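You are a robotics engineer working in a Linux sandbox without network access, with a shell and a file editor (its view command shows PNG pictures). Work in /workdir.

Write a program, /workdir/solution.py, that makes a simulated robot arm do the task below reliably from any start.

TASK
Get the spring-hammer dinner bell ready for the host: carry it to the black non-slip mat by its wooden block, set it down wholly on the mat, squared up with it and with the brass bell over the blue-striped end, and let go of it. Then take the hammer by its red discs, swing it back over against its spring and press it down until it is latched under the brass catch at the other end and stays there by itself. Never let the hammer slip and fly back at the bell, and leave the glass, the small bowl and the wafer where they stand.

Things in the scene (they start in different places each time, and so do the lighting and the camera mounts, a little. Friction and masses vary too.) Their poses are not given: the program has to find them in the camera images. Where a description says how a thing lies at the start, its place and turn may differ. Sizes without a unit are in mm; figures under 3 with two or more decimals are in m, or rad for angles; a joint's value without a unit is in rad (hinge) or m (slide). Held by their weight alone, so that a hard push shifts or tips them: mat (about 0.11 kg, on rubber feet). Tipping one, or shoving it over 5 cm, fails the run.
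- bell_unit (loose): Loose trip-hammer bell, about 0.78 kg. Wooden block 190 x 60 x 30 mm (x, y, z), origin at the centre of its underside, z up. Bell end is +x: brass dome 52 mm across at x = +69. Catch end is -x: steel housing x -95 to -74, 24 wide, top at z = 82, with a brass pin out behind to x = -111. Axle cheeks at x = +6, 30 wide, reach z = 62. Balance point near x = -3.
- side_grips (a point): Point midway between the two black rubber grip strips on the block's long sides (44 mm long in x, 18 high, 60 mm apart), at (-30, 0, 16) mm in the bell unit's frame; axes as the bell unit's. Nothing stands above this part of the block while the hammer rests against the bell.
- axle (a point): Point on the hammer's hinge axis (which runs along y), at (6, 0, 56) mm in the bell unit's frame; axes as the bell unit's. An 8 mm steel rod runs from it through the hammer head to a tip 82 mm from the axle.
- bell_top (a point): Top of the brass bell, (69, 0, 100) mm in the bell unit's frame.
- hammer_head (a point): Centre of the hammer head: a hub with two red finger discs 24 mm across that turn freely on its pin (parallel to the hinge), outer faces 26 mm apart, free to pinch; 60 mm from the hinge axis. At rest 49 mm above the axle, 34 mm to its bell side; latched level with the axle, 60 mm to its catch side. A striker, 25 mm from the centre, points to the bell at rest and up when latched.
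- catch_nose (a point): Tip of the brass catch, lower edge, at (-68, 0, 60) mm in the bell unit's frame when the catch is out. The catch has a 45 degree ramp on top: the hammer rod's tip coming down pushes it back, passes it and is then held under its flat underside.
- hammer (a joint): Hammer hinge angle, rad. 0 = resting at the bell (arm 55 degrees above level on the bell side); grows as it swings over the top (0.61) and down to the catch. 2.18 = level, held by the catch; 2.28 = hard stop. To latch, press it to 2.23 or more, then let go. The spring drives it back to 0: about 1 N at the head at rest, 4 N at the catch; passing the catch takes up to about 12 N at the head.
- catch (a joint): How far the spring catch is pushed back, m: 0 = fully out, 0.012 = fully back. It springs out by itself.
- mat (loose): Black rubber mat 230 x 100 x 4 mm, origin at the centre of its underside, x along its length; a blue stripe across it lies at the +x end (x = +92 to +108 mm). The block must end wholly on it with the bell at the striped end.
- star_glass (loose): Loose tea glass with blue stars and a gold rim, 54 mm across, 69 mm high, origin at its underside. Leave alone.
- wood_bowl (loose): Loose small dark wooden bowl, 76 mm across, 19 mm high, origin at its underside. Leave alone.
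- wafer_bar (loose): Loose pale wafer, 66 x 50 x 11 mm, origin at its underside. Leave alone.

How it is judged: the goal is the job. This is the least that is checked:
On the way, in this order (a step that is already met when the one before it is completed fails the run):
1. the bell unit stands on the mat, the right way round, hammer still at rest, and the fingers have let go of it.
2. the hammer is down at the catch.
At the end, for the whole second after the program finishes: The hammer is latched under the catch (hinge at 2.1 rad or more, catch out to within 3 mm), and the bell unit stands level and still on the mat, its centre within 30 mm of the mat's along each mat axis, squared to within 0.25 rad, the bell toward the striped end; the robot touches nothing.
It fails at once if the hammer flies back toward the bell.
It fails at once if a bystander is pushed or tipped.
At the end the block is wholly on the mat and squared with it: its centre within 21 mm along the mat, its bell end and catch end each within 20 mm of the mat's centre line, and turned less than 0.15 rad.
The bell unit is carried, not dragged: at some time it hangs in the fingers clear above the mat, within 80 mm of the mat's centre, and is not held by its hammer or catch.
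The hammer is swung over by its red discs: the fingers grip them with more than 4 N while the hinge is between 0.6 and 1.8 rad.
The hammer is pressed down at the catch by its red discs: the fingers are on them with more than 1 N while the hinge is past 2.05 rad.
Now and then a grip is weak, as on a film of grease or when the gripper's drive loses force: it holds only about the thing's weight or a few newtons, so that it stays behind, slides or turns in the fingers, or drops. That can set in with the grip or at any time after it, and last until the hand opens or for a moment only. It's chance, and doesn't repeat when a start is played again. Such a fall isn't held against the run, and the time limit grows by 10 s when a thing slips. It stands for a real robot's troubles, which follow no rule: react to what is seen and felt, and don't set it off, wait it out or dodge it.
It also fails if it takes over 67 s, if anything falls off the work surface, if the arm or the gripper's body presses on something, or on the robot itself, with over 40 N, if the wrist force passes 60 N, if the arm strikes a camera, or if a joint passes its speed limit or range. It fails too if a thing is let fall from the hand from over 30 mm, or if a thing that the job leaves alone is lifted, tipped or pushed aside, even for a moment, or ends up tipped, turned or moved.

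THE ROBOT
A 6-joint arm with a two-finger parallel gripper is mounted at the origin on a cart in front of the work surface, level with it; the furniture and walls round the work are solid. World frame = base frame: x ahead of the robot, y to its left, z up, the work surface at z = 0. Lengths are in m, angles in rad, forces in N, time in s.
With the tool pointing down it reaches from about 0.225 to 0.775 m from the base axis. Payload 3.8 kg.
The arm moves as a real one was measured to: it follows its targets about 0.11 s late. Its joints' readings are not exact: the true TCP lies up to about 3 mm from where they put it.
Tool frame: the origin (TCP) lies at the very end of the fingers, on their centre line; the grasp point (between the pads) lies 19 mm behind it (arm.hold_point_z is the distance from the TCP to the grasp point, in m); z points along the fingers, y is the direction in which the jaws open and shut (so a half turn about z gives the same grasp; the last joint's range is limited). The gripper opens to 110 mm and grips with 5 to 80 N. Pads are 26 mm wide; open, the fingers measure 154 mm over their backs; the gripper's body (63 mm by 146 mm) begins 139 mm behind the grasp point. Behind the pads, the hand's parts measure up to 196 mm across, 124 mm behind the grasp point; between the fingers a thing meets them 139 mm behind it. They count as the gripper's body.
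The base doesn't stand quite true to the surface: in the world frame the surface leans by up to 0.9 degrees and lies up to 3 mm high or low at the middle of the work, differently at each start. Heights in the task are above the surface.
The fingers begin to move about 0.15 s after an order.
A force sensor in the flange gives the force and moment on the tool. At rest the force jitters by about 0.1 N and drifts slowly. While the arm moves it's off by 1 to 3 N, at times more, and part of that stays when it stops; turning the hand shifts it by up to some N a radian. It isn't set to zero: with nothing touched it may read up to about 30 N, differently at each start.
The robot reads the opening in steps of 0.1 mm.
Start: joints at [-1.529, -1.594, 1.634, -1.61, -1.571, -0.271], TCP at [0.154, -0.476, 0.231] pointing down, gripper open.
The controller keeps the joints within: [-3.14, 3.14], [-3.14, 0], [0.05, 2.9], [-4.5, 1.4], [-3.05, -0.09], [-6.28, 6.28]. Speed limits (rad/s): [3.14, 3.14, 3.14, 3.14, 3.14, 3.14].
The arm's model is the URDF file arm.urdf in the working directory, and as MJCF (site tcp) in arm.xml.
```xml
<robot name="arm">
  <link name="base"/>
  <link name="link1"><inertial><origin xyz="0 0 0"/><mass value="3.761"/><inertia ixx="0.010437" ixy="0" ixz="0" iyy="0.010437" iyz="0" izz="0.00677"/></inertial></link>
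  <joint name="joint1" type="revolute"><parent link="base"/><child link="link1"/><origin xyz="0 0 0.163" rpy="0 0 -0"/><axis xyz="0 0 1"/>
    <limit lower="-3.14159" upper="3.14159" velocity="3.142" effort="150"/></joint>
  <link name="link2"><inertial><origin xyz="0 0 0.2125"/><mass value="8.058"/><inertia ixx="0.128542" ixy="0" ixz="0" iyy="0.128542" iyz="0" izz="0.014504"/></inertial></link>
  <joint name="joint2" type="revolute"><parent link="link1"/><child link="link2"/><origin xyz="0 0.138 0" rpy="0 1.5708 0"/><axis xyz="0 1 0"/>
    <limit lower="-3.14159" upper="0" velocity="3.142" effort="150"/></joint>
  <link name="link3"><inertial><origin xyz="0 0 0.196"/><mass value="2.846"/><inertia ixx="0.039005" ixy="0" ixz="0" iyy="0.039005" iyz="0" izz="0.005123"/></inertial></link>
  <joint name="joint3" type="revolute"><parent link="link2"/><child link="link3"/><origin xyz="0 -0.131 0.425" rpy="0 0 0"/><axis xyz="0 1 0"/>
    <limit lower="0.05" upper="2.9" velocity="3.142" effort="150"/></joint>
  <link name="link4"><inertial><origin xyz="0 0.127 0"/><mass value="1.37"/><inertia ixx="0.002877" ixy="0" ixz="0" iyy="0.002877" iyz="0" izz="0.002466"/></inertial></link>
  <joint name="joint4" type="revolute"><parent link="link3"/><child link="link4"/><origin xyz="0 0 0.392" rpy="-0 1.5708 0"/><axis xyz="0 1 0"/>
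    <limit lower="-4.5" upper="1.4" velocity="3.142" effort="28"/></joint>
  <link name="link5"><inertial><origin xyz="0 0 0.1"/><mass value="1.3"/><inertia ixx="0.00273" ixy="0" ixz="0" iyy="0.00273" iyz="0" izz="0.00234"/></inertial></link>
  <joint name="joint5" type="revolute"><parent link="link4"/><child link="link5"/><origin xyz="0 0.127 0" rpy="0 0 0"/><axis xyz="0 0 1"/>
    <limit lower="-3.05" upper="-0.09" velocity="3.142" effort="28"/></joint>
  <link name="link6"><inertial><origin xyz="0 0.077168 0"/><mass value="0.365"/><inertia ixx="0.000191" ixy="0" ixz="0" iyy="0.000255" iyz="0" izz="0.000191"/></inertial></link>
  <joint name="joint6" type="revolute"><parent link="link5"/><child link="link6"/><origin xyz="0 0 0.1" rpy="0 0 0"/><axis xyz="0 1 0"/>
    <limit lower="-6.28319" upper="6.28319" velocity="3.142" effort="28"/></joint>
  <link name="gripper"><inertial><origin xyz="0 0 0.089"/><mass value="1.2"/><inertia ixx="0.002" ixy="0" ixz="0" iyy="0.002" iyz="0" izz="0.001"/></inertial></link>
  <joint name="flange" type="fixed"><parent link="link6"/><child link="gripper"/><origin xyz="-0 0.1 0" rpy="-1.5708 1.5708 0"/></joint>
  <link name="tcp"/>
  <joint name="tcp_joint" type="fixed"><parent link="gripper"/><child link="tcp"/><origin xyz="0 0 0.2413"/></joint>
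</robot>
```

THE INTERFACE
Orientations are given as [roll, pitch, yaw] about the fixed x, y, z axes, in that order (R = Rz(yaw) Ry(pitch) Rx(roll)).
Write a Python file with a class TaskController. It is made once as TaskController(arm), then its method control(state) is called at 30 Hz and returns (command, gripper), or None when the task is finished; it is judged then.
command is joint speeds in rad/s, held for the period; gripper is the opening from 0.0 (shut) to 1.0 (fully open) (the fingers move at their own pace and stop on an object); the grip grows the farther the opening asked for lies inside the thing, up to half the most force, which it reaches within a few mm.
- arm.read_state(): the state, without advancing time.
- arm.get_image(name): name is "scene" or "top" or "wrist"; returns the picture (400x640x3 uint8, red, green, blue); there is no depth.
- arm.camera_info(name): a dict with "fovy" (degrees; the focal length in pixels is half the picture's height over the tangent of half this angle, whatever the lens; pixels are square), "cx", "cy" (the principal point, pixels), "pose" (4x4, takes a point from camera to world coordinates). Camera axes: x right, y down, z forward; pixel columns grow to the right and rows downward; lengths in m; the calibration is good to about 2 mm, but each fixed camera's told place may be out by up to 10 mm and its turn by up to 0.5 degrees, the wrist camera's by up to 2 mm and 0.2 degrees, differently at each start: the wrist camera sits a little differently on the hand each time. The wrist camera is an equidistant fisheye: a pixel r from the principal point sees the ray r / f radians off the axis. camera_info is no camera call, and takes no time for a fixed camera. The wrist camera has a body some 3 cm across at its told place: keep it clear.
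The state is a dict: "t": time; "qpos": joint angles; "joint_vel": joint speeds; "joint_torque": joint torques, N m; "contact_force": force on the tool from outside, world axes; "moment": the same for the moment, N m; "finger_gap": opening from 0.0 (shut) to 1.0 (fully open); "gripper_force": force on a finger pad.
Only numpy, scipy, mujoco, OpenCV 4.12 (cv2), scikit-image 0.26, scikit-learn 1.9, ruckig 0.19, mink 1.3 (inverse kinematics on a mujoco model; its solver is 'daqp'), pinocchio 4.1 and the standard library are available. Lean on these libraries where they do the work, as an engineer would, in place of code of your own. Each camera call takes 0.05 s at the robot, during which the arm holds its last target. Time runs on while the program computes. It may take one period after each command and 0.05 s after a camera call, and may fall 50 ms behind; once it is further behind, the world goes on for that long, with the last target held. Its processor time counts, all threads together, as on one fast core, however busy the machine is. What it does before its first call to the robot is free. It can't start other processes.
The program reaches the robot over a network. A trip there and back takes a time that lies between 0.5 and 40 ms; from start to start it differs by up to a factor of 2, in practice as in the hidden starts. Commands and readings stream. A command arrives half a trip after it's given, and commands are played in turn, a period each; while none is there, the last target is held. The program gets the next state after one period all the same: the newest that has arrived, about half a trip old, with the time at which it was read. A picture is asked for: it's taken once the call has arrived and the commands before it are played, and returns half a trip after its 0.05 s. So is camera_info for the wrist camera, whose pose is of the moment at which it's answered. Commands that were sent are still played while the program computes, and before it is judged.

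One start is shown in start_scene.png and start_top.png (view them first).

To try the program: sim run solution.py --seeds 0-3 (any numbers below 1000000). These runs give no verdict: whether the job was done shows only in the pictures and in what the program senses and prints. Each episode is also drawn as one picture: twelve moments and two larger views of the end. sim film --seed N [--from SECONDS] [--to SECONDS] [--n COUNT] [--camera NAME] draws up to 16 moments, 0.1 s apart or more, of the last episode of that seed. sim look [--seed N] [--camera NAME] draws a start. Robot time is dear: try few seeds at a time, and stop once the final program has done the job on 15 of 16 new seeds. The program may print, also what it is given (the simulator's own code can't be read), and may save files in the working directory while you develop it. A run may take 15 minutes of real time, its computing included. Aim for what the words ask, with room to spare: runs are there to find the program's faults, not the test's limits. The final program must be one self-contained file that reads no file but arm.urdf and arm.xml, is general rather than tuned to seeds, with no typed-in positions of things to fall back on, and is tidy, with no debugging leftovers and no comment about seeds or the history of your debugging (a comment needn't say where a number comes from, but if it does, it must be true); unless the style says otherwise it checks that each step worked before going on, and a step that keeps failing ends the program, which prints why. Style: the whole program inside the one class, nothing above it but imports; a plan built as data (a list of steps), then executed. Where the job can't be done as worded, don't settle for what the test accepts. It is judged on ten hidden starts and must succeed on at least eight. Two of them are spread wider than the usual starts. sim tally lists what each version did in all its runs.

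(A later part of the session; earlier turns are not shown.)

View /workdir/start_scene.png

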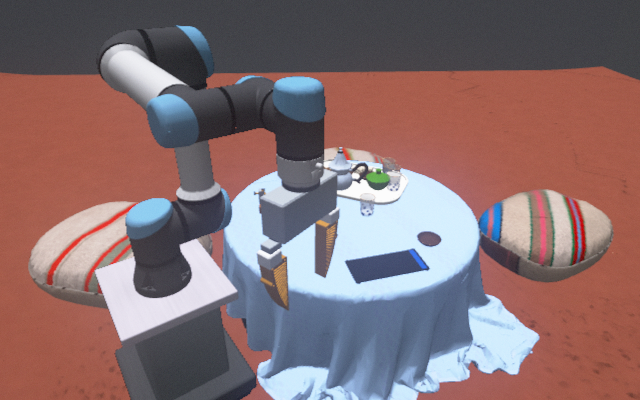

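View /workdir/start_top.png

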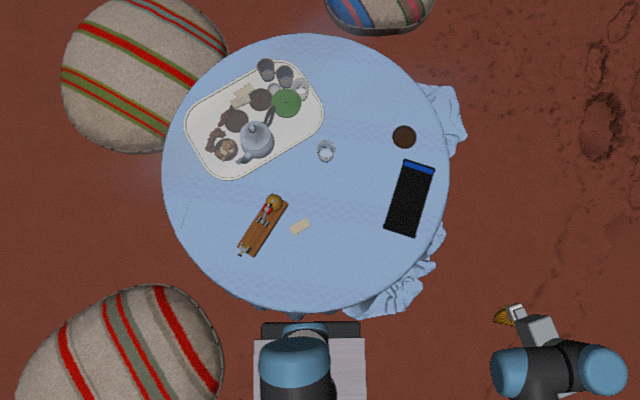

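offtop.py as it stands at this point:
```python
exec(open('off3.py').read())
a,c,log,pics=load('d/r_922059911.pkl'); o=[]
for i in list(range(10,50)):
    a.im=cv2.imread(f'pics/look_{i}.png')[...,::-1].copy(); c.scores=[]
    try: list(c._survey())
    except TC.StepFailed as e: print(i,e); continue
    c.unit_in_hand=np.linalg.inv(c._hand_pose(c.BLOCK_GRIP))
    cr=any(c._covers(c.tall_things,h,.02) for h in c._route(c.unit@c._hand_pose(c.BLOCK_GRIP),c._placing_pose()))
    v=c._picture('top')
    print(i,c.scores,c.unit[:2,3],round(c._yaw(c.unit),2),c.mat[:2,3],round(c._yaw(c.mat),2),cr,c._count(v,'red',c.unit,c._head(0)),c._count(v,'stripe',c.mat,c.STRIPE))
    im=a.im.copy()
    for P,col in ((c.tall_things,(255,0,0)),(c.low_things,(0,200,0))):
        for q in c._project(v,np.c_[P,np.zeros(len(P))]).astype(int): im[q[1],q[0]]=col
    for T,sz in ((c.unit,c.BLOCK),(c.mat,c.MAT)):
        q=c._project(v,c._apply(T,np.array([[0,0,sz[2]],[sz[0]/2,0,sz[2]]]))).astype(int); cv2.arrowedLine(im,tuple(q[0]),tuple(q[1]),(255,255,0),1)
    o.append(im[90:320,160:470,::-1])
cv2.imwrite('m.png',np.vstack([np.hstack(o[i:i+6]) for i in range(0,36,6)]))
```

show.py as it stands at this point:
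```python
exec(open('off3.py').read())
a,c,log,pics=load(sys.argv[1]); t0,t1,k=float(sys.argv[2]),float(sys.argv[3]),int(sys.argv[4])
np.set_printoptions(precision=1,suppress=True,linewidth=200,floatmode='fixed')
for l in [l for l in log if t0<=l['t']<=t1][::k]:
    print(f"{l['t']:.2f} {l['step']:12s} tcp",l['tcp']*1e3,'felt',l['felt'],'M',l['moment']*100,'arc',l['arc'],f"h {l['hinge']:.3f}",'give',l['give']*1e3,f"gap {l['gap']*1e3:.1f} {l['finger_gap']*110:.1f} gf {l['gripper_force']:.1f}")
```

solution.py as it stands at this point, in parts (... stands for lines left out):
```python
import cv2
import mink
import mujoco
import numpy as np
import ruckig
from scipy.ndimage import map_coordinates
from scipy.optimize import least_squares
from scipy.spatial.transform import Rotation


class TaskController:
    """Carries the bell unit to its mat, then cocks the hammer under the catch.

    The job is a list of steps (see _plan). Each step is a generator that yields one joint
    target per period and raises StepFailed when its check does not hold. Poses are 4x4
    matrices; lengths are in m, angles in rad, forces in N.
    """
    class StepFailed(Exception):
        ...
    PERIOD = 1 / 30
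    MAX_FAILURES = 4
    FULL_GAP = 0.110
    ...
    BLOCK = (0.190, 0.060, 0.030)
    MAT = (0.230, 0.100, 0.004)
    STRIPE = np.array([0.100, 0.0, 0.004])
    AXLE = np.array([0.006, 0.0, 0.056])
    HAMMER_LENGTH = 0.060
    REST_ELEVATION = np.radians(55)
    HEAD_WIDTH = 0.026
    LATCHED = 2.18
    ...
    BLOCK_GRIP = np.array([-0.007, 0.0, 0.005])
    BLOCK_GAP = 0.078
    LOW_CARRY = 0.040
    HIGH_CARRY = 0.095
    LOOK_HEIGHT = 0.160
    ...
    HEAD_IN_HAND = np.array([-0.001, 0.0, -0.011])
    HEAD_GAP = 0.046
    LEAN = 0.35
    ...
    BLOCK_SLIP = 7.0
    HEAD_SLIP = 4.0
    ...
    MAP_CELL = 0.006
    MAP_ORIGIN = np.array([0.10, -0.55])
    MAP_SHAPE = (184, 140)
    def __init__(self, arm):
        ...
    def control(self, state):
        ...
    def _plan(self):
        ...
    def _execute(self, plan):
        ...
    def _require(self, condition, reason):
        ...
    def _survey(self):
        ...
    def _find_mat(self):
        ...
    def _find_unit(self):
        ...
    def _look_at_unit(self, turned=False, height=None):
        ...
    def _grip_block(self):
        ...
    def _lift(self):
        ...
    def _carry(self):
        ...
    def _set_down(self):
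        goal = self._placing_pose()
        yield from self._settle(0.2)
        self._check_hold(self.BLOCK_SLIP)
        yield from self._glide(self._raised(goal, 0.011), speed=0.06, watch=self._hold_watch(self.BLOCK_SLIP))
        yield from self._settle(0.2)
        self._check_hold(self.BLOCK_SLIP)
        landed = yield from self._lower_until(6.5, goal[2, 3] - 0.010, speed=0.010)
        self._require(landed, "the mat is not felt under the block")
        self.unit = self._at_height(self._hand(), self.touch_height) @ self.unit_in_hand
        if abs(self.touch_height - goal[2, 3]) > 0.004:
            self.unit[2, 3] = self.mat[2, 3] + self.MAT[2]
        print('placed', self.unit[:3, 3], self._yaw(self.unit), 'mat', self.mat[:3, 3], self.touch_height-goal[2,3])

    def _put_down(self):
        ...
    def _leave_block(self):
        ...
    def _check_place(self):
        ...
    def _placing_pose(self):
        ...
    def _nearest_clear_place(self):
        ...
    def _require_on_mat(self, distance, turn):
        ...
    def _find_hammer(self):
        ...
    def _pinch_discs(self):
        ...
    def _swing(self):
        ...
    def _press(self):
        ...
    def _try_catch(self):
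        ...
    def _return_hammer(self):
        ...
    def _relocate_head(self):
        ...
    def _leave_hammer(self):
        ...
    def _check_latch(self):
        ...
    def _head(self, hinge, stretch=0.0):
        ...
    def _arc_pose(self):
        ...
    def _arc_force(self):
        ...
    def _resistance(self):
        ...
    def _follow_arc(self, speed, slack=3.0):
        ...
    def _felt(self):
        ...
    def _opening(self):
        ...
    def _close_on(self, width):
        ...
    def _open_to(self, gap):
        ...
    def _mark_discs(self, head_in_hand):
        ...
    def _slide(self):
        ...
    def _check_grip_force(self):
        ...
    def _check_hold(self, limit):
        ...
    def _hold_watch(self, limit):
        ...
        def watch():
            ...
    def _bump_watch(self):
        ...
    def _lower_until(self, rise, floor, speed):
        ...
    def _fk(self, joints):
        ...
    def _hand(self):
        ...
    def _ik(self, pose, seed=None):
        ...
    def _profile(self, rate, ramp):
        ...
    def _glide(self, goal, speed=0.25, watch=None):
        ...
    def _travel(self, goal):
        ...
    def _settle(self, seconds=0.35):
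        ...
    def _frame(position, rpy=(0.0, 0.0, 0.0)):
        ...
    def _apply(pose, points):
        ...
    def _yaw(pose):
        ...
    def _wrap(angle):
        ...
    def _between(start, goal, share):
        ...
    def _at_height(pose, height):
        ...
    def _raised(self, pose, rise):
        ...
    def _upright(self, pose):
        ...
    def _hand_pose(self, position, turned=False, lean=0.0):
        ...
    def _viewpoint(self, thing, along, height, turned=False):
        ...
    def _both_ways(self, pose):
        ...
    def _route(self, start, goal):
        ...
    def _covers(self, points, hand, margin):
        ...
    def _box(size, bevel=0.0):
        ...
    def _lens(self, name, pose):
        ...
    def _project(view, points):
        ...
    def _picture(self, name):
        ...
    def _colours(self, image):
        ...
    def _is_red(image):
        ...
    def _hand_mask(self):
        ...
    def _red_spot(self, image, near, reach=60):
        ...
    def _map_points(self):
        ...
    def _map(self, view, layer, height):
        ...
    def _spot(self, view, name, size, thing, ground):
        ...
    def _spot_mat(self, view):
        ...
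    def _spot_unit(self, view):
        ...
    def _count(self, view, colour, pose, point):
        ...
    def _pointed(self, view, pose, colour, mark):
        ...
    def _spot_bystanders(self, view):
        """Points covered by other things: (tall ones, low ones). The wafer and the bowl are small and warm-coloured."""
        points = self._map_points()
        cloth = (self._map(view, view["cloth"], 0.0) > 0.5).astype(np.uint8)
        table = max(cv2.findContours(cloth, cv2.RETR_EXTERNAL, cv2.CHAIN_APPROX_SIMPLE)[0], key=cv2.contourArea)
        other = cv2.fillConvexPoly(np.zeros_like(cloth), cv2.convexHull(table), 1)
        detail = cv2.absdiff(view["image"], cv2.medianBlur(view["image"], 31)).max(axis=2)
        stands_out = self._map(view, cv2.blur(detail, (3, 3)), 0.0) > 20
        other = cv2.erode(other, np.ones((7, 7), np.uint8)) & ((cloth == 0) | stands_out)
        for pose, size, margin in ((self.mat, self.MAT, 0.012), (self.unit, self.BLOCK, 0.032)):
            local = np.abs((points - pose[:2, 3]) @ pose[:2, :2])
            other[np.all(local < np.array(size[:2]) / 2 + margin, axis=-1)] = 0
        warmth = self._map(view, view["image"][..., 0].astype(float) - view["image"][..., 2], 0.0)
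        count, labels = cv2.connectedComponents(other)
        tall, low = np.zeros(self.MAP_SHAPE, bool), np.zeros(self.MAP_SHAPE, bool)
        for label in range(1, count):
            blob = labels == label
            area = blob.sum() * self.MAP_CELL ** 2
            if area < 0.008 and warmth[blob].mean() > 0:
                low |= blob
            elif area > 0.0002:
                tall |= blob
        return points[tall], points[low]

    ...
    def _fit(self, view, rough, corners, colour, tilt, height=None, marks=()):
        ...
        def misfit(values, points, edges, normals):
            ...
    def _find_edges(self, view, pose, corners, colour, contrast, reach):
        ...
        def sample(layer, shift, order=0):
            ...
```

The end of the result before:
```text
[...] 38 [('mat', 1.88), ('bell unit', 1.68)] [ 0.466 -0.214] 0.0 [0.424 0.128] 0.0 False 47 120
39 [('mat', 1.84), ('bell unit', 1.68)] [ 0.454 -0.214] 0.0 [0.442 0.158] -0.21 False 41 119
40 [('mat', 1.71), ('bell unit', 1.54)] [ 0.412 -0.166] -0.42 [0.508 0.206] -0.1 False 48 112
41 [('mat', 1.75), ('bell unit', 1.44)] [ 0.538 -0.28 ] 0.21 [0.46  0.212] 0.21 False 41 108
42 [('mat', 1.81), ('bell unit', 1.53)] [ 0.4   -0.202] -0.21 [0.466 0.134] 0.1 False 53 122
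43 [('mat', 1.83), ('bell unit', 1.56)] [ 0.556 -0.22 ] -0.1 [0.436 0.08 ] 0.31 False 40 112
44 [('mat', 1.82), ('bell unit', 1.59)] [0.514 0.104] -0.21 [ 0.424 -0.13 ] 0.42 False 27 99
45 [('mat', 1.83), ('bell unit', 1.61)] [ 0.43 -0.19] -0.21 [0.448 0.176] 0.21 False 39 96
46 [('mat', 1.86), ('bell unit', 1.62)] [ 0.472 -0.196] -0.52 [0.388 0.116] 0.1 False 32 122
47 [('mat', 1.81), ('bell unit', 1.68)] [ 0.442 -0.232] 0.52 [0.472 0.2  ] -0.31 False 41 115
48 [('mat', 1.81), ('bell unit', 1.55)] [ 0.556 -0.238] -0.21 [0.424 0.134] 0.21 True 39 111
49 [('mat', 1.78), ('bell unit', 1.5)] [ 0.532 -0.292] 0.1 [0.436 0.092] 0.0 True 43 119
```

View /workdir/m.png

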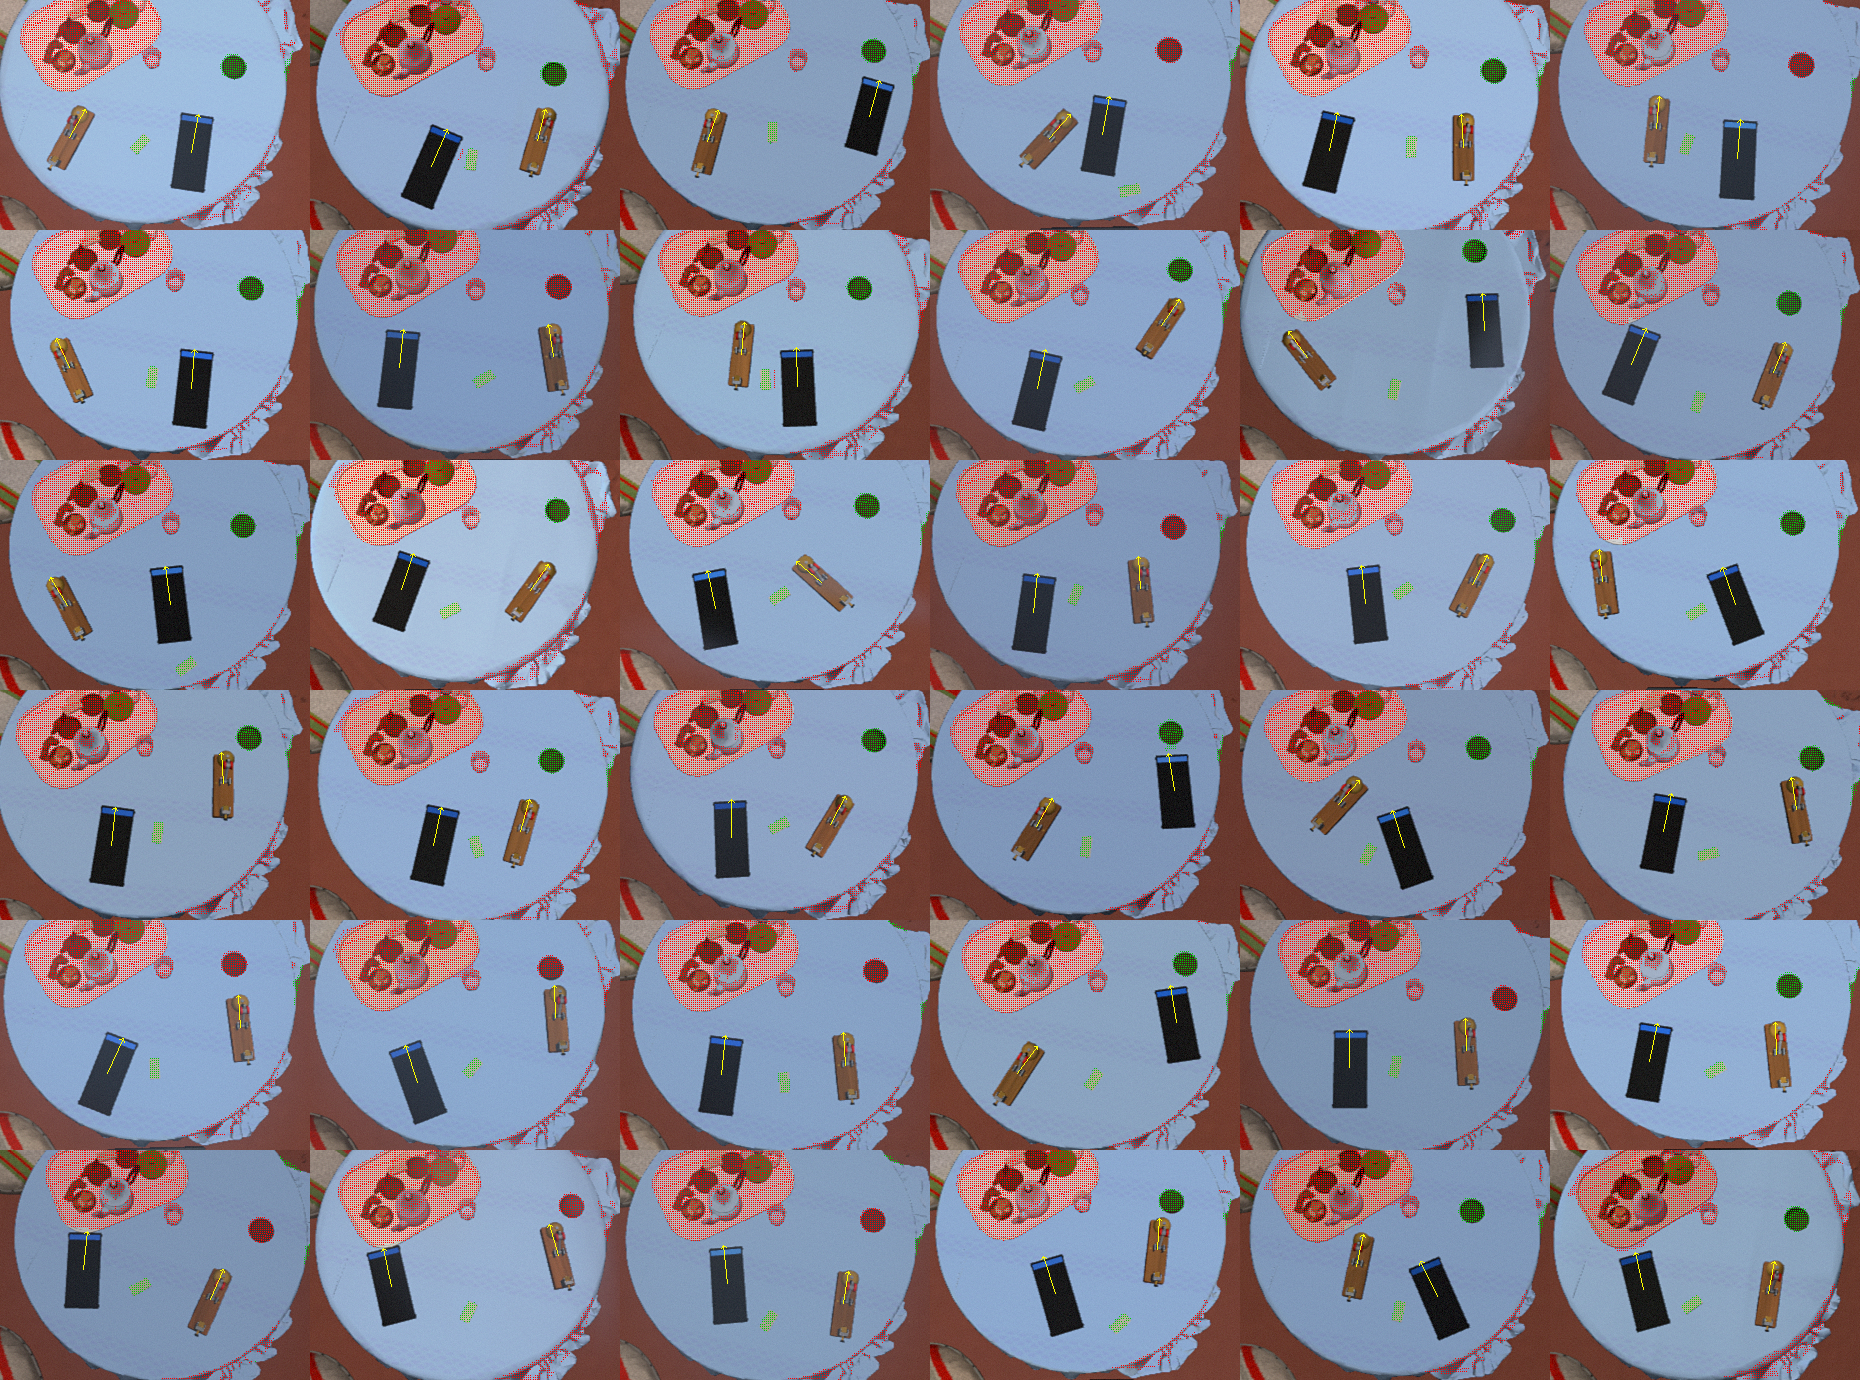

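```bash
cd /workdir; sed -i 's/elif area > 0.0002:/elif area > 0.0008:/' solution.py; python offtop.py | grep True | cut -c1-10; sh mk.sh; sim run dev.py --seeds 10-13
```

```text
20 [('mat'
48 [('mat'
seed 10: ran (38.79 s, 0.87 s of it while the program computed)
  peaks (forces smoothed over 0.04 s; joint_speed as a share of its limit): {'wrist_N': 17.9, 'joint_speed': 0.72}
  printed:
    d/r_922162807.pkl
    fit [ 425.13 -136.23   -1.79    0.18   -0.01   -9.85] [0.] 211 0.13
    fit [478.34 224.33  -3.63  -0.37   0.86 -28.54] [0.] 150 0.22
    touch 0.0022581492469203324 -0.0036341642491023846
    crowded False
    placed [ 0.4251 -0.1362  0.0054] -0.17195606890222398 mat [ 0.4251 -0.1362 -0.0018] 0.0031588984058888462
    fit [ 425.97 -132.86    5.37    0.74    0.29   -9.69] [0.03] 153 0.21
    fit [ 425.79 -139.3     5.37    0.87    0.34   -9.7 ] [0.01] 143 0.16
    stop 2.3176560356151215 3.527235158688623
    caught 2.180322702281791
    fit [ 425.71 -139.12    5.37    1.35   -0.26   -9.62] [0.03] 141 0.15
    37.1 s: the bell stands on the mat with its hammer latched.
    max slide block 1.4 hammer 1.4 give [-0.0874  0.0588] [1.86, 1.58, 1.86, 1.6, 1.45, 1.45, 1.49]
seed 11: ran (38.88 s, 0.6 s of it while the program computed)
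  peaks (forces smoothed over 0.04 s; joint_speed as a share of its limit): {'wrist_N': 17.62, 'joint_speed': 0.72}
  printed:
    d/r_922162794.pkl
    fit [411.46  89.48  -7.88  -0.1   -0.25 -21.58] [0.] 216 0.14
    fit [ 486.83 -218.86   -8.98    1.61   -0.33  -16.6 ] [0.] 154 0.25
    touch -0.0036221141174187232 -0.008981575433536485
    crowded False
    placed [ 0.4115  0.0895 -0.0011] -0.3766796934289235 mat [ 0.4115  0.0895 -0.0079] 0.0027998131901323924
    fit [411.53  90.38  -1.07   0.47  -0.34 -21.67] [0.13] 152 0.14
    fit [413.52  89.05  -1.07   0.83  -0.53 -21.68] [0.15] 142 0.16
    stop 2.325656035615122 2.008377290279444
    caught 2.1883227022817913
    fit [413.19  89.54  -1.07   1.91  -1.42 -21.71] [0.13] 140 0.13
    37.5 s: the bell stands on the mat with its hammer latched.
    max slide block 0.7 hammer 1.7 give [0.3574 0.2165] [1.84, 1.63, 1.78, 1.58, 1.48, 1.51, 1.54]
seed 12: ran (40.53 s, 0.67 s of it while the program computed)
  peaks (forces smoothed over 0.04 s; joint_speed as a share of its limit): {'wrist_N': 16.91, 'joint_speed': 0.73}
  printed:
    d/r_922162793.pkl
    fit [ 554.12 -306.18    0.72    0.21   -0.3   -14.74] [0.] 217 0.14
    fit [457.98 176.25  -4.73  -0.5   -0.52 -12.25] [0.] 155 0.26
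    touch -0.0026761771345652774 -0.004734036708733256
    crowded False
    placed [ 0.5541 -0.3062  0.0055] -0.2571776791292307 mat [ 0.5541 -0.3062  0.0007] 0.0008129005568720642
    fit [ 554.28 -303.65    5.53    0.51   -0.68  -14.82] [-0.24] 153 0.19
    fit [ 551.05 -306.96    5.53    0.46   -0.3   -14.87] [-0.18] 141 0.12
    stop 2.3336560356151224 2.650315678108927
    caught 2.1903227022817924
    fit [ 551.16 -306.72    5.53    1.21   -1.36  -14.79] [-0.24] 141 0.18
    39.0 s: the bell stands on the mat with its hammer latched.
    max slide block 1.8 hammer 1.6 give [-0.1089  0.1059] [1.83, 1.69, 1.82, 1.57, 1.53, 1.47, 1.49]
seed 13: ran (37.62 s, 0.86 s of it while the program computed)
  peaks (forces smoothed over 0.04 s; joint_speed as a share of its limit): {'wrist_N': 17.48, 'joint_speed': 0.72}
  printed:
    d/r_922162795.pkl
    fit [465.57 -55.23  -0.25   0.06   0.13 -10.95] [0.] 214 0.14
    fit [455.54 105.32  -2.96  -0.61   0.46 -43.52] [0.] 148 0.17
    touch 0.00044380805673926993 -0.0029572944238599056
    crowded False
    placed [ 0.4656 -0.0552  0.0042] -0.19104065031356396 mat [ 0.4656 -0.0552 -0.0003] 0.000421367585129704
    fit [465.37 -54.94   4.17   0.07   0.23 -10.96] [0.04] 148 0.15
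    fit [463.69 -54.98   4.17   0.18   0.5  -10.93] [0.01] 139 0.14
    stop 2.322989368948455 3.3398433277635116
    caught 2.1856560356151244
    fit [463.   -55.1    4.17  -0.33   0.07 -10.94] [0.02] 140 0.13
    36.0 s: the bell stands on the mat with its hammer latched.
    max slide block 1.7 hammer 2.1 give [ 0.1297 -0.0446] [1.9, 1.58, 1.87, 1.48, 1.5, 1.5, 1.5]
seed 10 drawn, picture: /workdir/pics/film_9_10.png
seed 11 drawn, picture: /workdir/pics/film_9_11.png
seed 12 drawn, picture: /workdir/pics/film_9_12.png
seed 13 drawn, picture: /workdir/pics/film_9_13.png
4 run
```

```bash
cd /workdir; cat > ed5.py <<'E'
exec(open('edlib.py').read())
rep('''        if abs(self.touch_height - goal[2, 3]) > 0.004:
            self.unit[2, 3] = self.mat[2, 3] + self.MAT[2]
''','''        # A block that has crept down in the fingers lands early, so the mat as seen sets a bound.
        self.unit[2, 3] = min(self.unit[2, 3], self.mat[2, 3] + self.MAT[2] + 0.004)
''')
save()
E
python ed5.py; sh mk.sh; sim run dev.py --seeds 17-22 | grep -v "fit \[\|placed\|drawn"
```

```text
seed 17: ran (41.28 s, 0.94 s of it while the program computed)
  peaks (forces smoothed over 0.04 s; joint_speed as a share of its limit): {'wrist_N': 16.5, 'joint_speed': 0.72}
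  printed:
    d/r_922210716.pkl
    touch -0.003978858684287906 -0.0069982587347775255
    crowded False
    stop 2.3309893689484555 3.6211538656232447
    caught 2.1896560356151253
    39.6 s: the bell stands on the mat with its hammer latched.
    max slide block 0.8 hammer 1.4 give [-0.0757  0.2297] [1.88, 1.43, 1.9, 1.5, 1.5, 1.49, 1.53]
seed 18: ran (37.68 s, 0.68 s of it while the program computed)
  peaks (forces smoothed over 0.04 s; joint_speed as a share of its limit): {'wrist_N': 18.82, 'joint_speed': 0.72}
  printed:
    d/r_922210704.pkl
    touch 0.000419315493732475 -0.0025224106289209983
    crowded False
    stop 2.322989368948455 3.8780194712634546
    caught 2.1836560356151247
    36.2 s: the bell stands on the mat with its hammer latched.
    max slide block 1.5 hammer 1.6 give [0.0032 0.1525] [1.88, 1.72, 1.91, 1.7, 1.58, 1.57, 1.62]
seed 19: ran (40.13 s, 0.89 s of it while the program computed)
  peaks (forces smoothed over 0.04 s; joint_speed as a share of its limit): {'wrist_N': 20.17, 'joint_speed': 0.72}
  printed:
    d/r_922210783.pkl
    touch -0.0018088543016591407 -0.006741080370781795
    crowded False
    stop 2.322989368948455 3.696320258240332
    caught 2.1856560356151244
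    38.5 s: the bell stands on the mat with its hammer latched.
    max slide block 0.9 hammer 1.8 give [ 0.2394 -0.0441] [1.88, 1.62, 1.83, 1.56, 1.56, 1.55, 1.55]
seed 20: stopped at 41.41 s: the program stopped with an error, or used up its computing time (41.41 s, 0.74 s of it while the program computed)
  peaks (forces smoothed over 0.04 s; joint_speed as a share of its limit): {'wrist_N': 16.1, 'joint_speed': 0.72}
  printed:
    Traceback (most recent call last):
      File "/workdir/dev.py", line 833, in control
        if out is None: pickle.dump((self.cameras,self.hand_eye,self.log,self.pics),open(self.name,'wb'))
                        ~~~~~~~~~~~^^^^^^^^^^^^^^^^^^^^^^^^^^^^^^^^^^^^^^^^^^^^^^^^^^^^^^^^^^^^^^^^^^^^^^
    OSError: [Errno 27] File too large
    d/r_922210705.pkl
    touch -0.0034624249932894147 -0.007918456954317874
    crowded True
    stop 2.325656035615122 5.315601949405945
    caught 2.182322702281792
    41.4 s: the bell stands on the mat with its hammer latched.
    max slide block 2.1 hammer 2.0 give [0.0031 0.2334] [1.85, 1.59, 1.79, 1.45, 1.63, 1.53, 1.58]
seed 21: ran (40.67 s, 0.6 s of it while the program computed)
  peaks (forces smoothed over 0.04 s; joint_speed as a share of its limit): {'wrist_N': 18.38, 'joint_speed': 0.73}
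  printed:
    d/r_922245998.pkl
    touch 0.002657655059184888 -0.00036999460808691476
    crowded False
    stop 2.3336560356151224 3.665588626035699
    caught 2.1883227022817926
    39.1 s: the bell stands on the mat with its hammer latched.
    max slide block 0.6 hammer 1.6 give [ 0.0094 -0.2455] [1.83, 1.53, 1.83, 1.52, 1.55, 1.52, 1.55]
seed 22: ran (38.32 s, 0.59 s of it while the program computed)
  peaks (forces smoothed over 0.04 s; joint_speed as a share of its limit): {'wrist_N': 17.18, 'joint_speed': 0.72}
  printed:
    d/r_922248449.pkl
    touch -0.003584237293600967 -0.008013047819271217
    crowded False
    stop 2.322989368948455 2.9647063627511896
    caught 2.179656035615125
    36.9 s: the bell stands on the mat with its hammer latched.
    max slide block 1.6 hammer 2.3 give [ 0.0621 -0.074 ] [1.93, 1.63, 1.88, 1.58, 1.53, 1.56, 1.58]
6 run
```

```bash
cd /workdir; rm d/r_9222* d/r_9221*; cat > mk.sh <<'E'
# dev build: solution plus logging and optional fault (step, delay, pad force, duration, hide force)
OUT=${1:-dev.py}
sed 's/^class TaskController:/class Base:/' solution.py > $OUT
echo "FAULT=${2:-None}" >> $OUT
cat >> $OUT <<'F'
import pickle, time
class TaskController(Base):
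    def __init__(self, arm):
        np.set_printoptions(precision=4, suppress=True, linewidth=150)
        self.log=[]; self.pics=[]; self.step=''; outer=self; self.t0=None; self.fdone=False; self.fg=None; self.slides=[]
        class A:
            def __getattr__(s,k): return getattr(arm,k)
            def get_image(s,n):
                im=arm.get_image(n); outer.pics.append((n,outer.step,im,dict(outer.state))); return im
        self.name=f'd/r_{int(time.time()*1000)%10**8}.pkl'
        super().__init__(A())
        print(self.name)
    def _slide(self):
        v=super()._slide(); self.slides.append((self.state['t'],self.step,v)); return v
    def _plan(self):
        def wrap(n,f):
            def g():
                self.step=n; return (yield from f())
            return g
        return [(n,wrap(n,a),wrap('R:'+n,r),b) for n,a,r,b in super()._plan()]
    def control(self, st):
        real=st['gripper_force']; act=False
        if FAULT and not self.fdone:
            if self.t0 is None and self.step==FAULT[0]: self.t0=st['t']+FAULT[1]
            if self.t0 is not None and st['t']>=self.t0:
                act=True
                if self.fg is None: self.fg=st['finger_gap']*.11+FAULT[2]; self.g0=self.gap; print('FAULT at',st['t'],self.hinge)
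                if st['t']>self.t0+FAULT[3] or self.gap>self.g0: self.fdone=True; act=False
                if FAULT[4] and act: st=dict(st,gripper_force=40.)
        out=super().control(st)
        if act and out is not None: out=(out[0],self.fg/.11)
        self.log.append(dict(st,gripper_force=real,step=self.step,target=self.target.copy(),gap=self.gap,hinge=self.hinge,give=self.give.copy(),felt=self._felt(),tcp=self._fk(st['qpos'])[:3,3],arc=self._arc_force() if self.unit is not None else np.zeros(3)))
        if out is None:
            print('max slide',{k:round(float(max(v for _,s,v in self.slides if s==k)),1) for k in {s for _,s,_ in self.slides}})
            pickle.dump((self.cameras,self.hand_eye,self.log,[(a,b,cv2.imencode('.jpg',c,[1,97])[1],d) for a,b,c,d in self.pics],self.slides),open(self.name,'wb'))
        return out
F
E
cat > off3.py <<'E'
exec(open('off.py').read().split('out=[]')[0])
import sys
def load(f):
    cams,he,log,pics,*r=pickle.load(open(f,'rb'))
    global slides
    if r: pics=[(a,b,cv2.imdecode(c,1),d) for a,b,c,d in pics]; slides=r[0]
    a=Arm(); a.st=log[0]; a.ci=cams; c=TC(a); c.hand_eye=he
    return a,c,log,pics
E
echo "print([(round(t,2),round(float(v),1)) for t,s,v in slides if t0<=t<=t1])" >> show.py
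sh mk.sh f1.py "('carry',1.6,0.0019,99,True)"; sh mk.sh f2.py "('swing',1.0,0.0021,99,True)"
sim run f1.py --seeds 10 | grep -v drawn;  sim run f2.py --seeds 11 | grep -v drawn
```

```text
seed 10: ran (49.4 s, 0.88 s of it while the program computed)
  peaks (forces smoothed over 0.04 s; joint_speed as a share of its limit): {'wrist_N': 18.47, 'joint_speed': 0.73}
  printed:
    d/r_22851141.pkl
    fit [ 425.14 -136.23   -1.77    0.2     0.01   -9.86] [0.] 211 0.13
    fit [478.33 224.35  -3.7   -0.35   0.87 -28.55] [0.] 150 0.21
    touch 0.002185082250193676 -0.003695088247317229
    crowded False
    FAULT at 11.2167 0.0
    11.7 s: 'carry' failed: it slips in the fingers
    fit [462.37 117.34  -3.46  -0.58   0.9  -22.45] [0.] 148 0.24
    touch 0.00224040702116568 -0.0034645403181855538
    crowded False
    placed [ 0.4251 -0.1362  0.0054] -0.17202870492100947 mat [ 0.4251 -0.1362 -0.0018] 0.003155224212512027
    fit [ 426.39 -132.87    5.39    1.01    0.25  -10.3 ] [0.02] 150 0.2
    fit [ 426.18 -139.47    5.39    0.93    0.39  -10.37] [0.02] 141 0.14
    stop 2.3203227022817883 3.5453740885774243
    caught 2.180989368948458
    fit [ 426.02 -139.52    5.39    0.82   -0.18  -10.27] [0.06] 141 0.13
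    47.9 s: the bell stands on the mat with its hammer latched.
    max slide {'press': 1.2, 'swing': 0.7, 'carry': 10.0, 'lift': 0.6, 'set down': 1.3}
1 run
seed 11: ran (56.18 s, 0.84 s of it while the program computed)
  peaks (forces smoothed over 0.04 s; joint_speed as a share of its limit): {'wrist_N': 17.82, 'joint_speed': 0.72}
  printed:
    d/r_23212725.pkl
    fit [411.44  89.48  -7.87  -0.11  -0.23 -21.58] [0.] 216 0.13
    fit [ 486.86 -218.84   -9.04    1.63   -0.37  -16.6 ] [0.] 154 0.25
    touch -0.003652906409173401 -0.009036919309464628
    crowded False
    placed [ 0.4114  0.0895 -0.0011] -0.3766330658260972 mat [ 0.4114  0.0895 -0.0079] 0.0027900013352393834
    fit [411.53  90.34  -1.08   0.44  -0.36 -21.66] [0.13] 153 0.13
    fit [413.36  89.03  -1.08   0.76  -0.54 -21.7 ] [0.14] 142 0.15
    FAULT at 25.7167 0.36774844543944935
    31.3 s: 'press' failed: it slips in the fingers
    relocate 2.1163227022817797 1.9663227022817797 [1.3607 5.9596] [ 0.0003  0.     -0.0199]
    fit [413.57  88.81  -1.08   0.51  -0.65 -21.68] [0.14] 140 0.15
    stop 2.322989368948455 2.3446626084197084
    caught 2.1836560356151247
    fit [413.22  89.29  -1.08   1.54  -1.22 -21.69] [0.13] 141 0.13
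    54.6 s: the bell stands on the mat with its hammer latched.
    max slide {'press': 5.2, 'carry': 0.6, 'lift': 0.5, 'set down': 0.6, 'swing': 1.4}
1 run
```

```bash
cd /workdir; python show.py d/r_22851141.pkl 11.1 16.2 5 | cut -c1-230; python show.py d/r_23212725.pkl 28.5 39.5 6; sim film --seed 11 --from 30.5 --to 38 --n 12 --camera wrist
```

```text
11.12 carry        tcp [466.5 192.6  46.7] felt [ 0.3  0.8 -6.7] M [29.0 -7.2 13.8] arc [-5.5  0.9  3.8] h 0.000 give [0.0 0.0] gap 48.0 57.6 gf 40.0
11.33 carry        tcp [462.6 166.4  46.7] felt [ 0.4  0.2 -6.8] M [27.6 -6.1 12.6] arc [-5.4  0.4  4.2] h 0.000 give [0.0 0.0] gap 48.0 57.6 gf 40.0
11.55 carry        tcp [458.7 140.2  46.7] felt [ 0.4  0.9 -7.0] M [30.0 -6.6 12.7] arc [-5.7  1.0  4.1] h 0.000 give [0.0 0.0] gap 48.0 59.5 gf 3.6
11.77 R:carry      tcp [455.4 114.7  47.2] felt [ 0.5 -1.0 -1.2] M [-28.0  -6.7  13.9] arc [-0.5 -0.6  1.4] h 0.000 give [0.0 0.0] gap 48.0 59.5 gf 0.0
11.93 R:carry      tcp [455.1 112.2  46.6] felt [ 0.3 -0.1  0.1] M [-4.9 -7.9 12.7] arc [0.2 0.0 0.2] h 0.000 give [0.0 0.0] gap 48.0 59.5 gf 0.0
12.10 R:carry      tcp [455.0 112.1  44.1] felt [ 0.7 -0.0  0.1] M [-2.6 -9.1 12.1] arc [0.4 0.3 0.5] h 0.000 give [0.0 0.0] gap 48.0 59.5 gf 0.0
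12.27 R:carry      tcp [455.0 112.1  41.4] felt [ 0.7 -0.5  0.3] M [-3.0 -8.5 10.6] arc [ 0.8 -0.1  0.5] h 0.000 give [0.0 0.0] gap 48.0 59.5 gf 0.0
12.43 R:carry      tcp [455.0 112.1  38.8] felt [ 0.6 -0.6  0.6] M [-1.4 -9.5  9.9] arc [ 1.0 -0.3  0.3] h 0.000 give [0.0 0.0] gap 48.0 59.5 gf 0.0
12.60 R:carry      tcp [455.0 112.1  36.1] felt [ 0.4 -0.1  0.4] M [-3.4 -9.3 12.4] arc [0.6 0.1 0.1] h 0.000 give [0.0 0.0] gap 48.0 59.5 gf 0.0
12.77 R:carry      tcp [455.0 112.1  33.5] felt [ 0.8 -0.3  0.4] M [-2.6 -9.9 11.8] arc [0.8 0.1 0.4] h 0.000 give [0.0 0.0] gap 48.0 59.5 gf 0.0
12.93 R:carry      tcp [455.3 112.1  31.3] felt [-2.4 -0.6 10.9] M [ 25.0 114.7  22.4] arc [ 7.8 -1.7 -7.8] h 0.000 give [0.0 0.0] gap 48.0 59.5 gf 6.9
13.10 R:carry      tcp [455.3 112.1  31.7] felt [-3.2 -0.6 10.9] M [13.1 90.8 20.1] arc [ 7.2 -1.9 -8.6] h 0.000 give [0.0 0.0] gap 78.0 59.5 gf 4.6
13.27 R:carry      tcp [455.1 112.1  31.5] felt [ 0.1 -0.4  1.6] M [-1.9 -8.0 11.8] arc [ 1.5 -0.3 -0.7] h 0.000 give [0.0 0.0] gap 78.0 75.6 gf 0.0
13.43 R:carry      tcp [454.9 112.1  32.2] felt [ 0.5 -0.2 -0.3] M [-2.9 -8.8 12.0] arc [ 0.1 -0.0  0.6] h 0.000 give [0.0 0.0] gap 78.0 77.9 gf 0.0
13.60 R:carry      tcp [454.7 112.1  45.6] felt [ 0.6 -0.6 -1.2] M [-3.4 -8.2 12.0] arc [-0.5 -0.3  1.4] h 0.000 give [0.0 0.0] gap 78.0 78.0 gf 0.0
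13.77 R:carry      tcp [455.1 112.1  78.7] felt [ 0.5 -0.3 -1.4] M [-3.2 -6.4 11.0] arc [-0.8 -0.1  1.3] h 0.000 give [0.0 0.0] gap 78.0 78.0 gf 0.0
13.93 R:carry      tcp [455.3 112.1 118.7] felt [ 0.6 -0.3 -0.2] M [-3.3 -7.1 10.5] arc [ 0.2 -0.1  0.7] h 0.000 give [0.0 0.0] gap 78.0 78.0 gf 0.0
14.10 R:carry      tcp [455.4 112.1 149.1] felt [ 0.4 -0.4  0.4] M [-4.4 -5.3 12.5] arc [ 0.7 -0.2  0.2] h 0.000 give [0.0 0.0] gap 78.0 78.0 gf 0.0
14.27 find unit    tcp [455.2 112.1 159.3] felt [ 0.4 -0.1  0.1] M [-2.6 -9.1 12.4] arc [0.3 0.1 0.3] h 0.000 give [0.0 0.0] gap 110.0 78.0 gf 0.0
14.43 find unit    tcp [450.6 108.6 160.0] felt [ 1.0  0.7 -0.4] M [  6.7 -22.1  12.6] arc [0.1 1.1 0.7] h 0.000 give [0.0 0.0] gap 110.0 97.3 gf 0.0
14.60 find unit    tcp [436.5  98.1 160.1] felt [ 0.3 -0.5 -0.4] M [-15.2   8.1  12.5] arc [-0.0 -0.4  0.6] h 0.000 give [0.0 0.0] gap 110.0 109.6 gf 0.0
14.77 find unit    tcp [432.1  95.0 160.1] felt [ 0.2  0.1 -0.2] M [-6.1 -5.8 13.7] arc [-0.1  0.2  0.3] h 0.000 give [0.0 0.0] gap 110.0 110.0 gf 0.0
14.93 find unit    tcp [431.9  94.8 160.0] felt [ 0.6  0.2 -0.3] M [-4.4 -7.3 12.6] arc [0.1 0.4 0.6] h 0.000 give [0.0 0.0] gap 110.0 110.0 gf 0.0
15.24 grip block   tcp [432.0  95.0 159.9] felt [ 0.2  0.0 -0.1] M [-10.3  -2.5  13.9] arc [0.1 0.1 0.2] h 0.000 give [0.0 0.0] gap 78.0 110.0 gf 0.0
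15.41 grip block   tcp [437.8 100.8 156.5] felt [-0.2 -0.6  0.5] M [-12.1   1.4  11.0] arc [ 0.5 -0.7 -0.2] h 0.000 give [0.0 0.0] gap 78.0 81.2 gf 0.0
15.57 grip block   tcp [449.8 113.6 148.9] felt [ 0.8 -0.3 -0.3] M [  6.8 -18.4  11.0] arc [0.3 0.1 0.9] h 0.000 give [0.0 0.0] gap 78.0 78.1 gf 0.0
15.74 grip block   tcp [455.3 119.5 145.2] felt [ 0.6 -0.2 -0.1] M [  3.1 -13.0  11.1] arc [0.3 0.0 0.6] h 0.000 give [0.0 0.0] gap 78.0 78.0 gf 0.0
15.91 grip block   tcp [456.1 120.0 141.2] felt [ 0.6 -0.9  0.9] M [-2.5 -9.4 10.5] arc [ 1.2 -0.6  0.2] h 0.000 give [0.0 0.0] gap 78.0 78.0 gf 0.0
16.07 grip block   tcp [456.3 120.0 120.0] felt [ 0.8 -0.6  2.0] M [-2.8 -9.8 11.5] arc [ 2.2 -0.3 -0.4] h 0.000 give [0.0 0.0] gap 78.0 78.0 gf 0.0
[(11.22, 0.5), (11.43, 0.6), (11.65, 10.0)]
28.57 swing        tcp [373.5 104.5  81.3] felt [0.7 0.7 1.1] M [ -29.9 -105.6    4.1] arc [0.3 0.9 1.1] h 1.559 give [0.0 0.2] gap 14.0 25.7 gf 1.6
28.82 swing        tcp [370.8 105.7  76.3] felt [0.9 0.2 1.7] M [-31.3 -94.2   5.8] arc [0.2 0.5 1.8] h 1.669 give [0.0 0.2] gap 14.0 25.7 gf 1.6
29.07 swing        tcp [368.6 106.6  71.0] felt [0.1 0.4 2.2] M [-18.7 -46.7   6.1] arc [0.9 0.4 2.0] h 1.778 give [0.0 0.2] gap 14.0 25.7 gf 1.6
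29.32 swing        tcp [366.7 107.4  65.8] felt [-0.5  0.4  2.2] M [-29.9 -52.2   6.5] arc [1.2 0.2 1.9] h 1.850 give [0.0 0.2] gap 14.0 25.7 gf 1.6
29.57 swing        tcp [365.7 107.8  62.5] felt [-0.7  0.3  2.4] M [-21.7 -40.8   6.3] arc [ 1.4 -0.0  2.0] h 1.883 give [0.0 0.2] gap 14.0 25.7 gf 1.6
29.82 press        tcp [365.4 107.9  61.5] felt [-0.9  0.3  2.2] M [-21.6 -38.6   6.3] arc [1.5 0.0 1.9] h 1.890 give [0.0 0.2] gap 14.0 25.7 gf 1.6
30.12 press        tcp [365.0 108.1  59.9] felt [-1.2  0.5  2.5] M [-20.8 -35.5   6.2] arc [1.9 0.0 2.1] h 1.930 give [0.0 0.2] gap 14.0 25.7 gf 1.6
30.38 press        tcp [364.5 108.4  57.7] felt [-1.6  0.4  2.4] M [-19.5 -24.5   7.3] arc [ 2.1 -0.2  2.1] h 1.970 give [0.0 0.2] gap 14.0 25.7 gf 1.6
30.62 press        tcp [364.0 108.6  55.5] felt [-1.3  0.8  2.6] M [-18.4 -15.3   7.7] arc [1.9 0.3 2.4] h 2.010 give [0.0 0.2] gap 14.0 25.7 gf 1.6
30.88 press        tcp [363.7 108.7  53.2] felt [-1.7  1.0  2.8] M [-16.7  -9.5   6.1] arc [2.3 0.4 2.5] h 2.050 give [0.0 0.2] gap 14.0 25.7 gf 1.6
31.12 press        tcp [363.4 108.9  50.8] felt [-1.6  1.0  2.8] M [-13.7  -5.8   7.3] arc [2.1 0.3 2.7] h 2.090 give [0.0 0.2] gap 14.0 25.7 gf 1.6
31.43 R:press      tcp [363.1 109.0  48.0] felt [-2.0  0.8  2.5] M [-10.5  -7.4   7.4] arc [2.3 0.0 2.3] h 2.116 give [0.0 0.2] gap 14.0 25.7 gf 1.6
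31.68 R:press      tcp [363.3 108.9  49.1] felt [-2.0  1.0  1.9] M [-10.1  -4.5   7.1] arc [2.8 0.2 1.1] h 1.849 give [0.0 0.2] gap 14.0 25.7 gf 1.6
31.93 R:press      tcp [365.5 108.0  57.5] felt [-2.5  1.0  1.5] M [-10.5 -13.6   7.4] arc [3.1 0.1 0.1] h 1.689 give [0.0 0.2] gap 14.0 25.7 gf 1.6
32.18 R:press      tcp [368.3 106.8  66.2] felt [-1.6  0.8  1.7] M [ -6.8 -34.3   6.1] arc [2.5 0.1 0.3] h 1.529 give [0.0 0.2] gap 14.0 25.7 gf 1.6
32.43 R:press      tcp [372.1 105.2  74.2] felt [-0.9  0.8  1.5] M [ -7.4 -58.4   4.4] arc [1.8 0.4 0.2] h 1.369 give [0.0 0.2] gap 14.0 25.7 gf 1.6
32.68 R:press      tcp [377.0 103.2  81.3] felt [-0.1  0.9  1.3] M [ -8.5 -74.8   1.3] arc [1.3 0.8 0.4] h 1.209 give [0.0 0.2] gap 14.0 25.7 gf 1.6
32.93 R:press      tcp [382.8 100.8  87.3] felt [0.5 1.3 1.6] M [-11.6 -91.8  -1.1] arc [1.4 1.4 0.7] h 1.049 give [0.0 0.2] gap 14.0 25.7 gf 1.6
33.18 R:press      tcp [390.0  97.9  91.9] felt [0.6 1.4 2.1] M [ -3.9 -91.1  -5.1] arc [2.0 1.5 0.6] h 0.889 give [0.0 0.2] gap 14.0 25.7 gf 1.6
33.43 R:press      tcp [398.5  94.5  94.9] felt [1.1 0.7 1.9] M [-14.1 -96.5  -2.5] arc [1.8 1.1 1.0] h 0.729 give [0.0 0.2] gap 14.0 25.7 gf 1.6
33.68 R:press      tcp [407.3  91.0  96.3] felt [1.2 0.6 2.2] M [-15.1 -99.7  -3.3] arc [2.3 1.0 0.8] h 0.569 give [0.0 0.2] gap 14.0 25.7 gf 1.6
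33.94 R:press      tcp [416.3  87.4  96.2] felt [1.5 0.4 2.7] M [ -20.4 -106.7   -2.7] arc [2.9 1.0 0.7] h 0.409 give [0.0 0.2] gap 14.0 25.7 gf 1.6
34.19 R:press      tcp [425.1  83.9  94.6] felt [ 1.7 -0.0  2.4] M [ -30.0 -116.8   -0.1] arc [2.8 0.6 0.7] h 0.261 give [0.0 0.2] gap 14.0 25.7 gf 1.6
34.44 R:press      tcp [431.9  81.2  92.2] felt [1.8 0.3 2.0] M [ -37.8 -129.0    0.4] arc [2.5 0.9 0.6] h 0.169 give [0.0 0.2] gap 14.0 25.7 gf 1.6
34.69 R:press      tcp [435.8  79.6  90.4] felt [1.8 0.2 1.4] M [ -43.1 -133.7    0.8] arc [2.0 0.9 0.8] h 0.116 give [0.0 0.2] gap 14.0 25.7 gf 1.6
34.94 R:press      tcp [438.1  78.8  89.2] felt [ 2.2 -0.2  1.7] M [ -44.8 -137.4    2.0] arc [2.5 0.7 1.0] h 0.083 give [0.0 0.2] gap 14.0 25.7 gf 1.6
35.19 R:press      tcp [439.6  78.2  88.3] felt [2.3 0.0 1.6] M [ -47.5 -138.1    2.9] arc [2.5 0.9 0.9] h 0.053 give [0.0 0.2] gap 14.0 25.7 gf 1.6
35.44 R:press      tcp [441.0  77.6  87.3] felt [ 2.3 -0.1  1.5] M [ -48.7 -139.1    2.0] arc [2.4 0.8 1.0] h 0.023 give [0.0 0.2] gap 14.0 25.7 gf 1.6
35.69 R:press      tcp [442.4  77.1  86.3] felt [2.3 0.1 1.2] M [ -50.2 -140.3    3.9] arc [2.2 1.0 1.0] h -0.007 give [0.0 0.2] gap 14.0 25.7 gf 1.6
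35.95 R:press      tcp [443.3  76.8  85.3] felt [-0.9  1.6  2.9] M [ 23.1 -19.3  -3.4] arc [ 1.5  1.2 -2.9] h -0.027 give [0.0 0.2] gap 46.0 25.7 gf 1.7
36.15 R:press      tcp [443.7  76.5  84.9] felt [-0.6  0.4  0.5] M [-35.4 -79.0   7.0] arc [-0.0  0.1 -0.8] h -0.027 give [0.0 0.2] gap 46.0 34.7 gf 0.0
36.35 R:press      tcp [443.8  76.4  85.1] felt [-0.3  0.2 -0.7] M [-35.0 -78.6   6.9] arc [-0.8  0.0  0.1] h -0.027 give [0.0 0.2] gap 46.0 45.8 gf 0.0
36.55 R:press      tcp [447.8  74.7  97.9] felt [-0.4  0.7 -1.8] M [-35.5 -77.5   6.9] arc [-1.8  0.5  0.5] h -0.027 give [0.0 0.2] gap 46.0 46.0 gf 0.0
36.75 R:press      tcp [459.3  69.8 131.6] felt [ 0.1  0.0 -0.4] M [-34.9 -77.3   6.6] arc [-0.3  0.1  0.3] h -0.027 give [0.0 0.2] gap 46.0 46.0 gf 0.0
36.95 find hammer  tcp [466.4  66.8 153.2] felt [-0.3 -0.2 -0.2] M [-35.1 -76.6   6.3] arc [-0.2 -0.3 -0.0] h -0.027 give [0.0 0.2] gap 110.0 46.0 gf 0.0
37.15 find hammer  tcp [467.5  66.9 155.2] felt [-0.0 -0.1 -0.6] M [-42.2 -81.4   8.9] arc [-0.5 -0.1  0.4] h -0.027 give [0.0 0.2] gap 110.0 55.1 gf 0.0
37.35 find hammer  tcp [473.2  72.8 154.2] felt [-0.2 -0.2 -0.2] M [-29.4 -60.4   8.0] arc [-0.3 -0.2  0.0] h -0.027 give [0.0 0.2] gap 110.0 107.7 gf 0.0
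37.55 find hammer  tcp [480.7  83.6 157.3] felt [-2.2  1.1 -0.8] M [ 1.7 -9.2  6.4] arc [-2.1  0.2 -1.5] h -0.027 give [0.0 0.2] gap 110.0 110.0 gf 0.0
37.75 find hammer  tcp [483.3  88.0 160.0] felt [-2.6  1.2 -1.0] M [1.2 4.5 7.1] arc [-2.5  0.2 -1.7] h -0.027 give [0.0 0.2] gap 110.0 110.0 gf 0.0
37.95 find hammer  tcp [483.6  88.1 160.0] felt [-2.5  0.8 -1.0] M [-2.0  1.9  7.6] arc [-2.4 -0.2 -1.5] h -0.027 give [0.0 0.2] gap 110.0 110.0 gf 0.0
38.29 pinch discs  tcp [483.5  88.0 159.9] felt [-2.5  1.1 -1.1] M [-0.4  2.7  7.3] arc [-2.4  0.1 -1.7] h 0.000 give [0.0 0.0] gap 46.0 110.0 gf 0.0
38.49 pinch discs  tcp [479.8  85.1 156.9] felt [-2.4  1.5 -0.6] M [ 1.3 -5.4  6.9] arc [-2.1  0.5 -1.9] h 0.000 give [0.0 0.0] gap 46.0 55.3 gf 0.0
38.69 pinch discs  tcp [470.4  76.3 148.1] felt [-0.6  0.6 -0.4] M [-25.6 -50.0   8.4] arc [-0.8  0.3 -0.4] h 0.000 give [0.0 0.0] gap 46.0 46.2 gf 0.0
38.89 pinch discs  tcp [463.3  69.8 141.6] felt [ 0.1 -0.1 -0.2] M [-41.5 -81.0   9.0] arc [-0.1 -0.1  0.2] h 0.000 give [0.0 0.0] gap 46.0 46.0 gf 0.0
39.09 pinch discs  tcp [462.0  68.9 140.8] felt [-0.1  0.2  0.0] M [-33.9 -78.7   7.0] arc [-0.1  0.2 -0.1] h 0.000 give [0.0 0.0] gap 46.0 46.0 gf 0.0
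39.29 pinch discs  tcp [461.5  69.2 139.4] felt [0.1 0.5 0.6] M [-33.3 -78.7   7.0] arc [ 0.4  0.5 -0.4] h 0.000 give [0.0 0.0] gap 46.0 46.0 gf 0.0
39.49 pinch discs  tcp [459.1  70.2 132.0] felt [0.1 0.3 0.1] M [-33.1 -79.1   6.7] arc [ 0.1  0.3 -0.1] h 0.000 give [0.0 0.0] gap 46.0 46.0 gf 0.0
[(28.7, 1.2), (28.92, 1.4), (29.13, 1.3), (29.35, 1.3), (29.57, 1.3), (29.82, 1.3), (30.04, 1.3), (30.26, 1.3), (30.48, 1.3), (30.69, 1.3), (30.91, 2.4), (31.12, 3.8), (31.34, 5.2)]
picture: /workdir/pics/part_0_11.png
```

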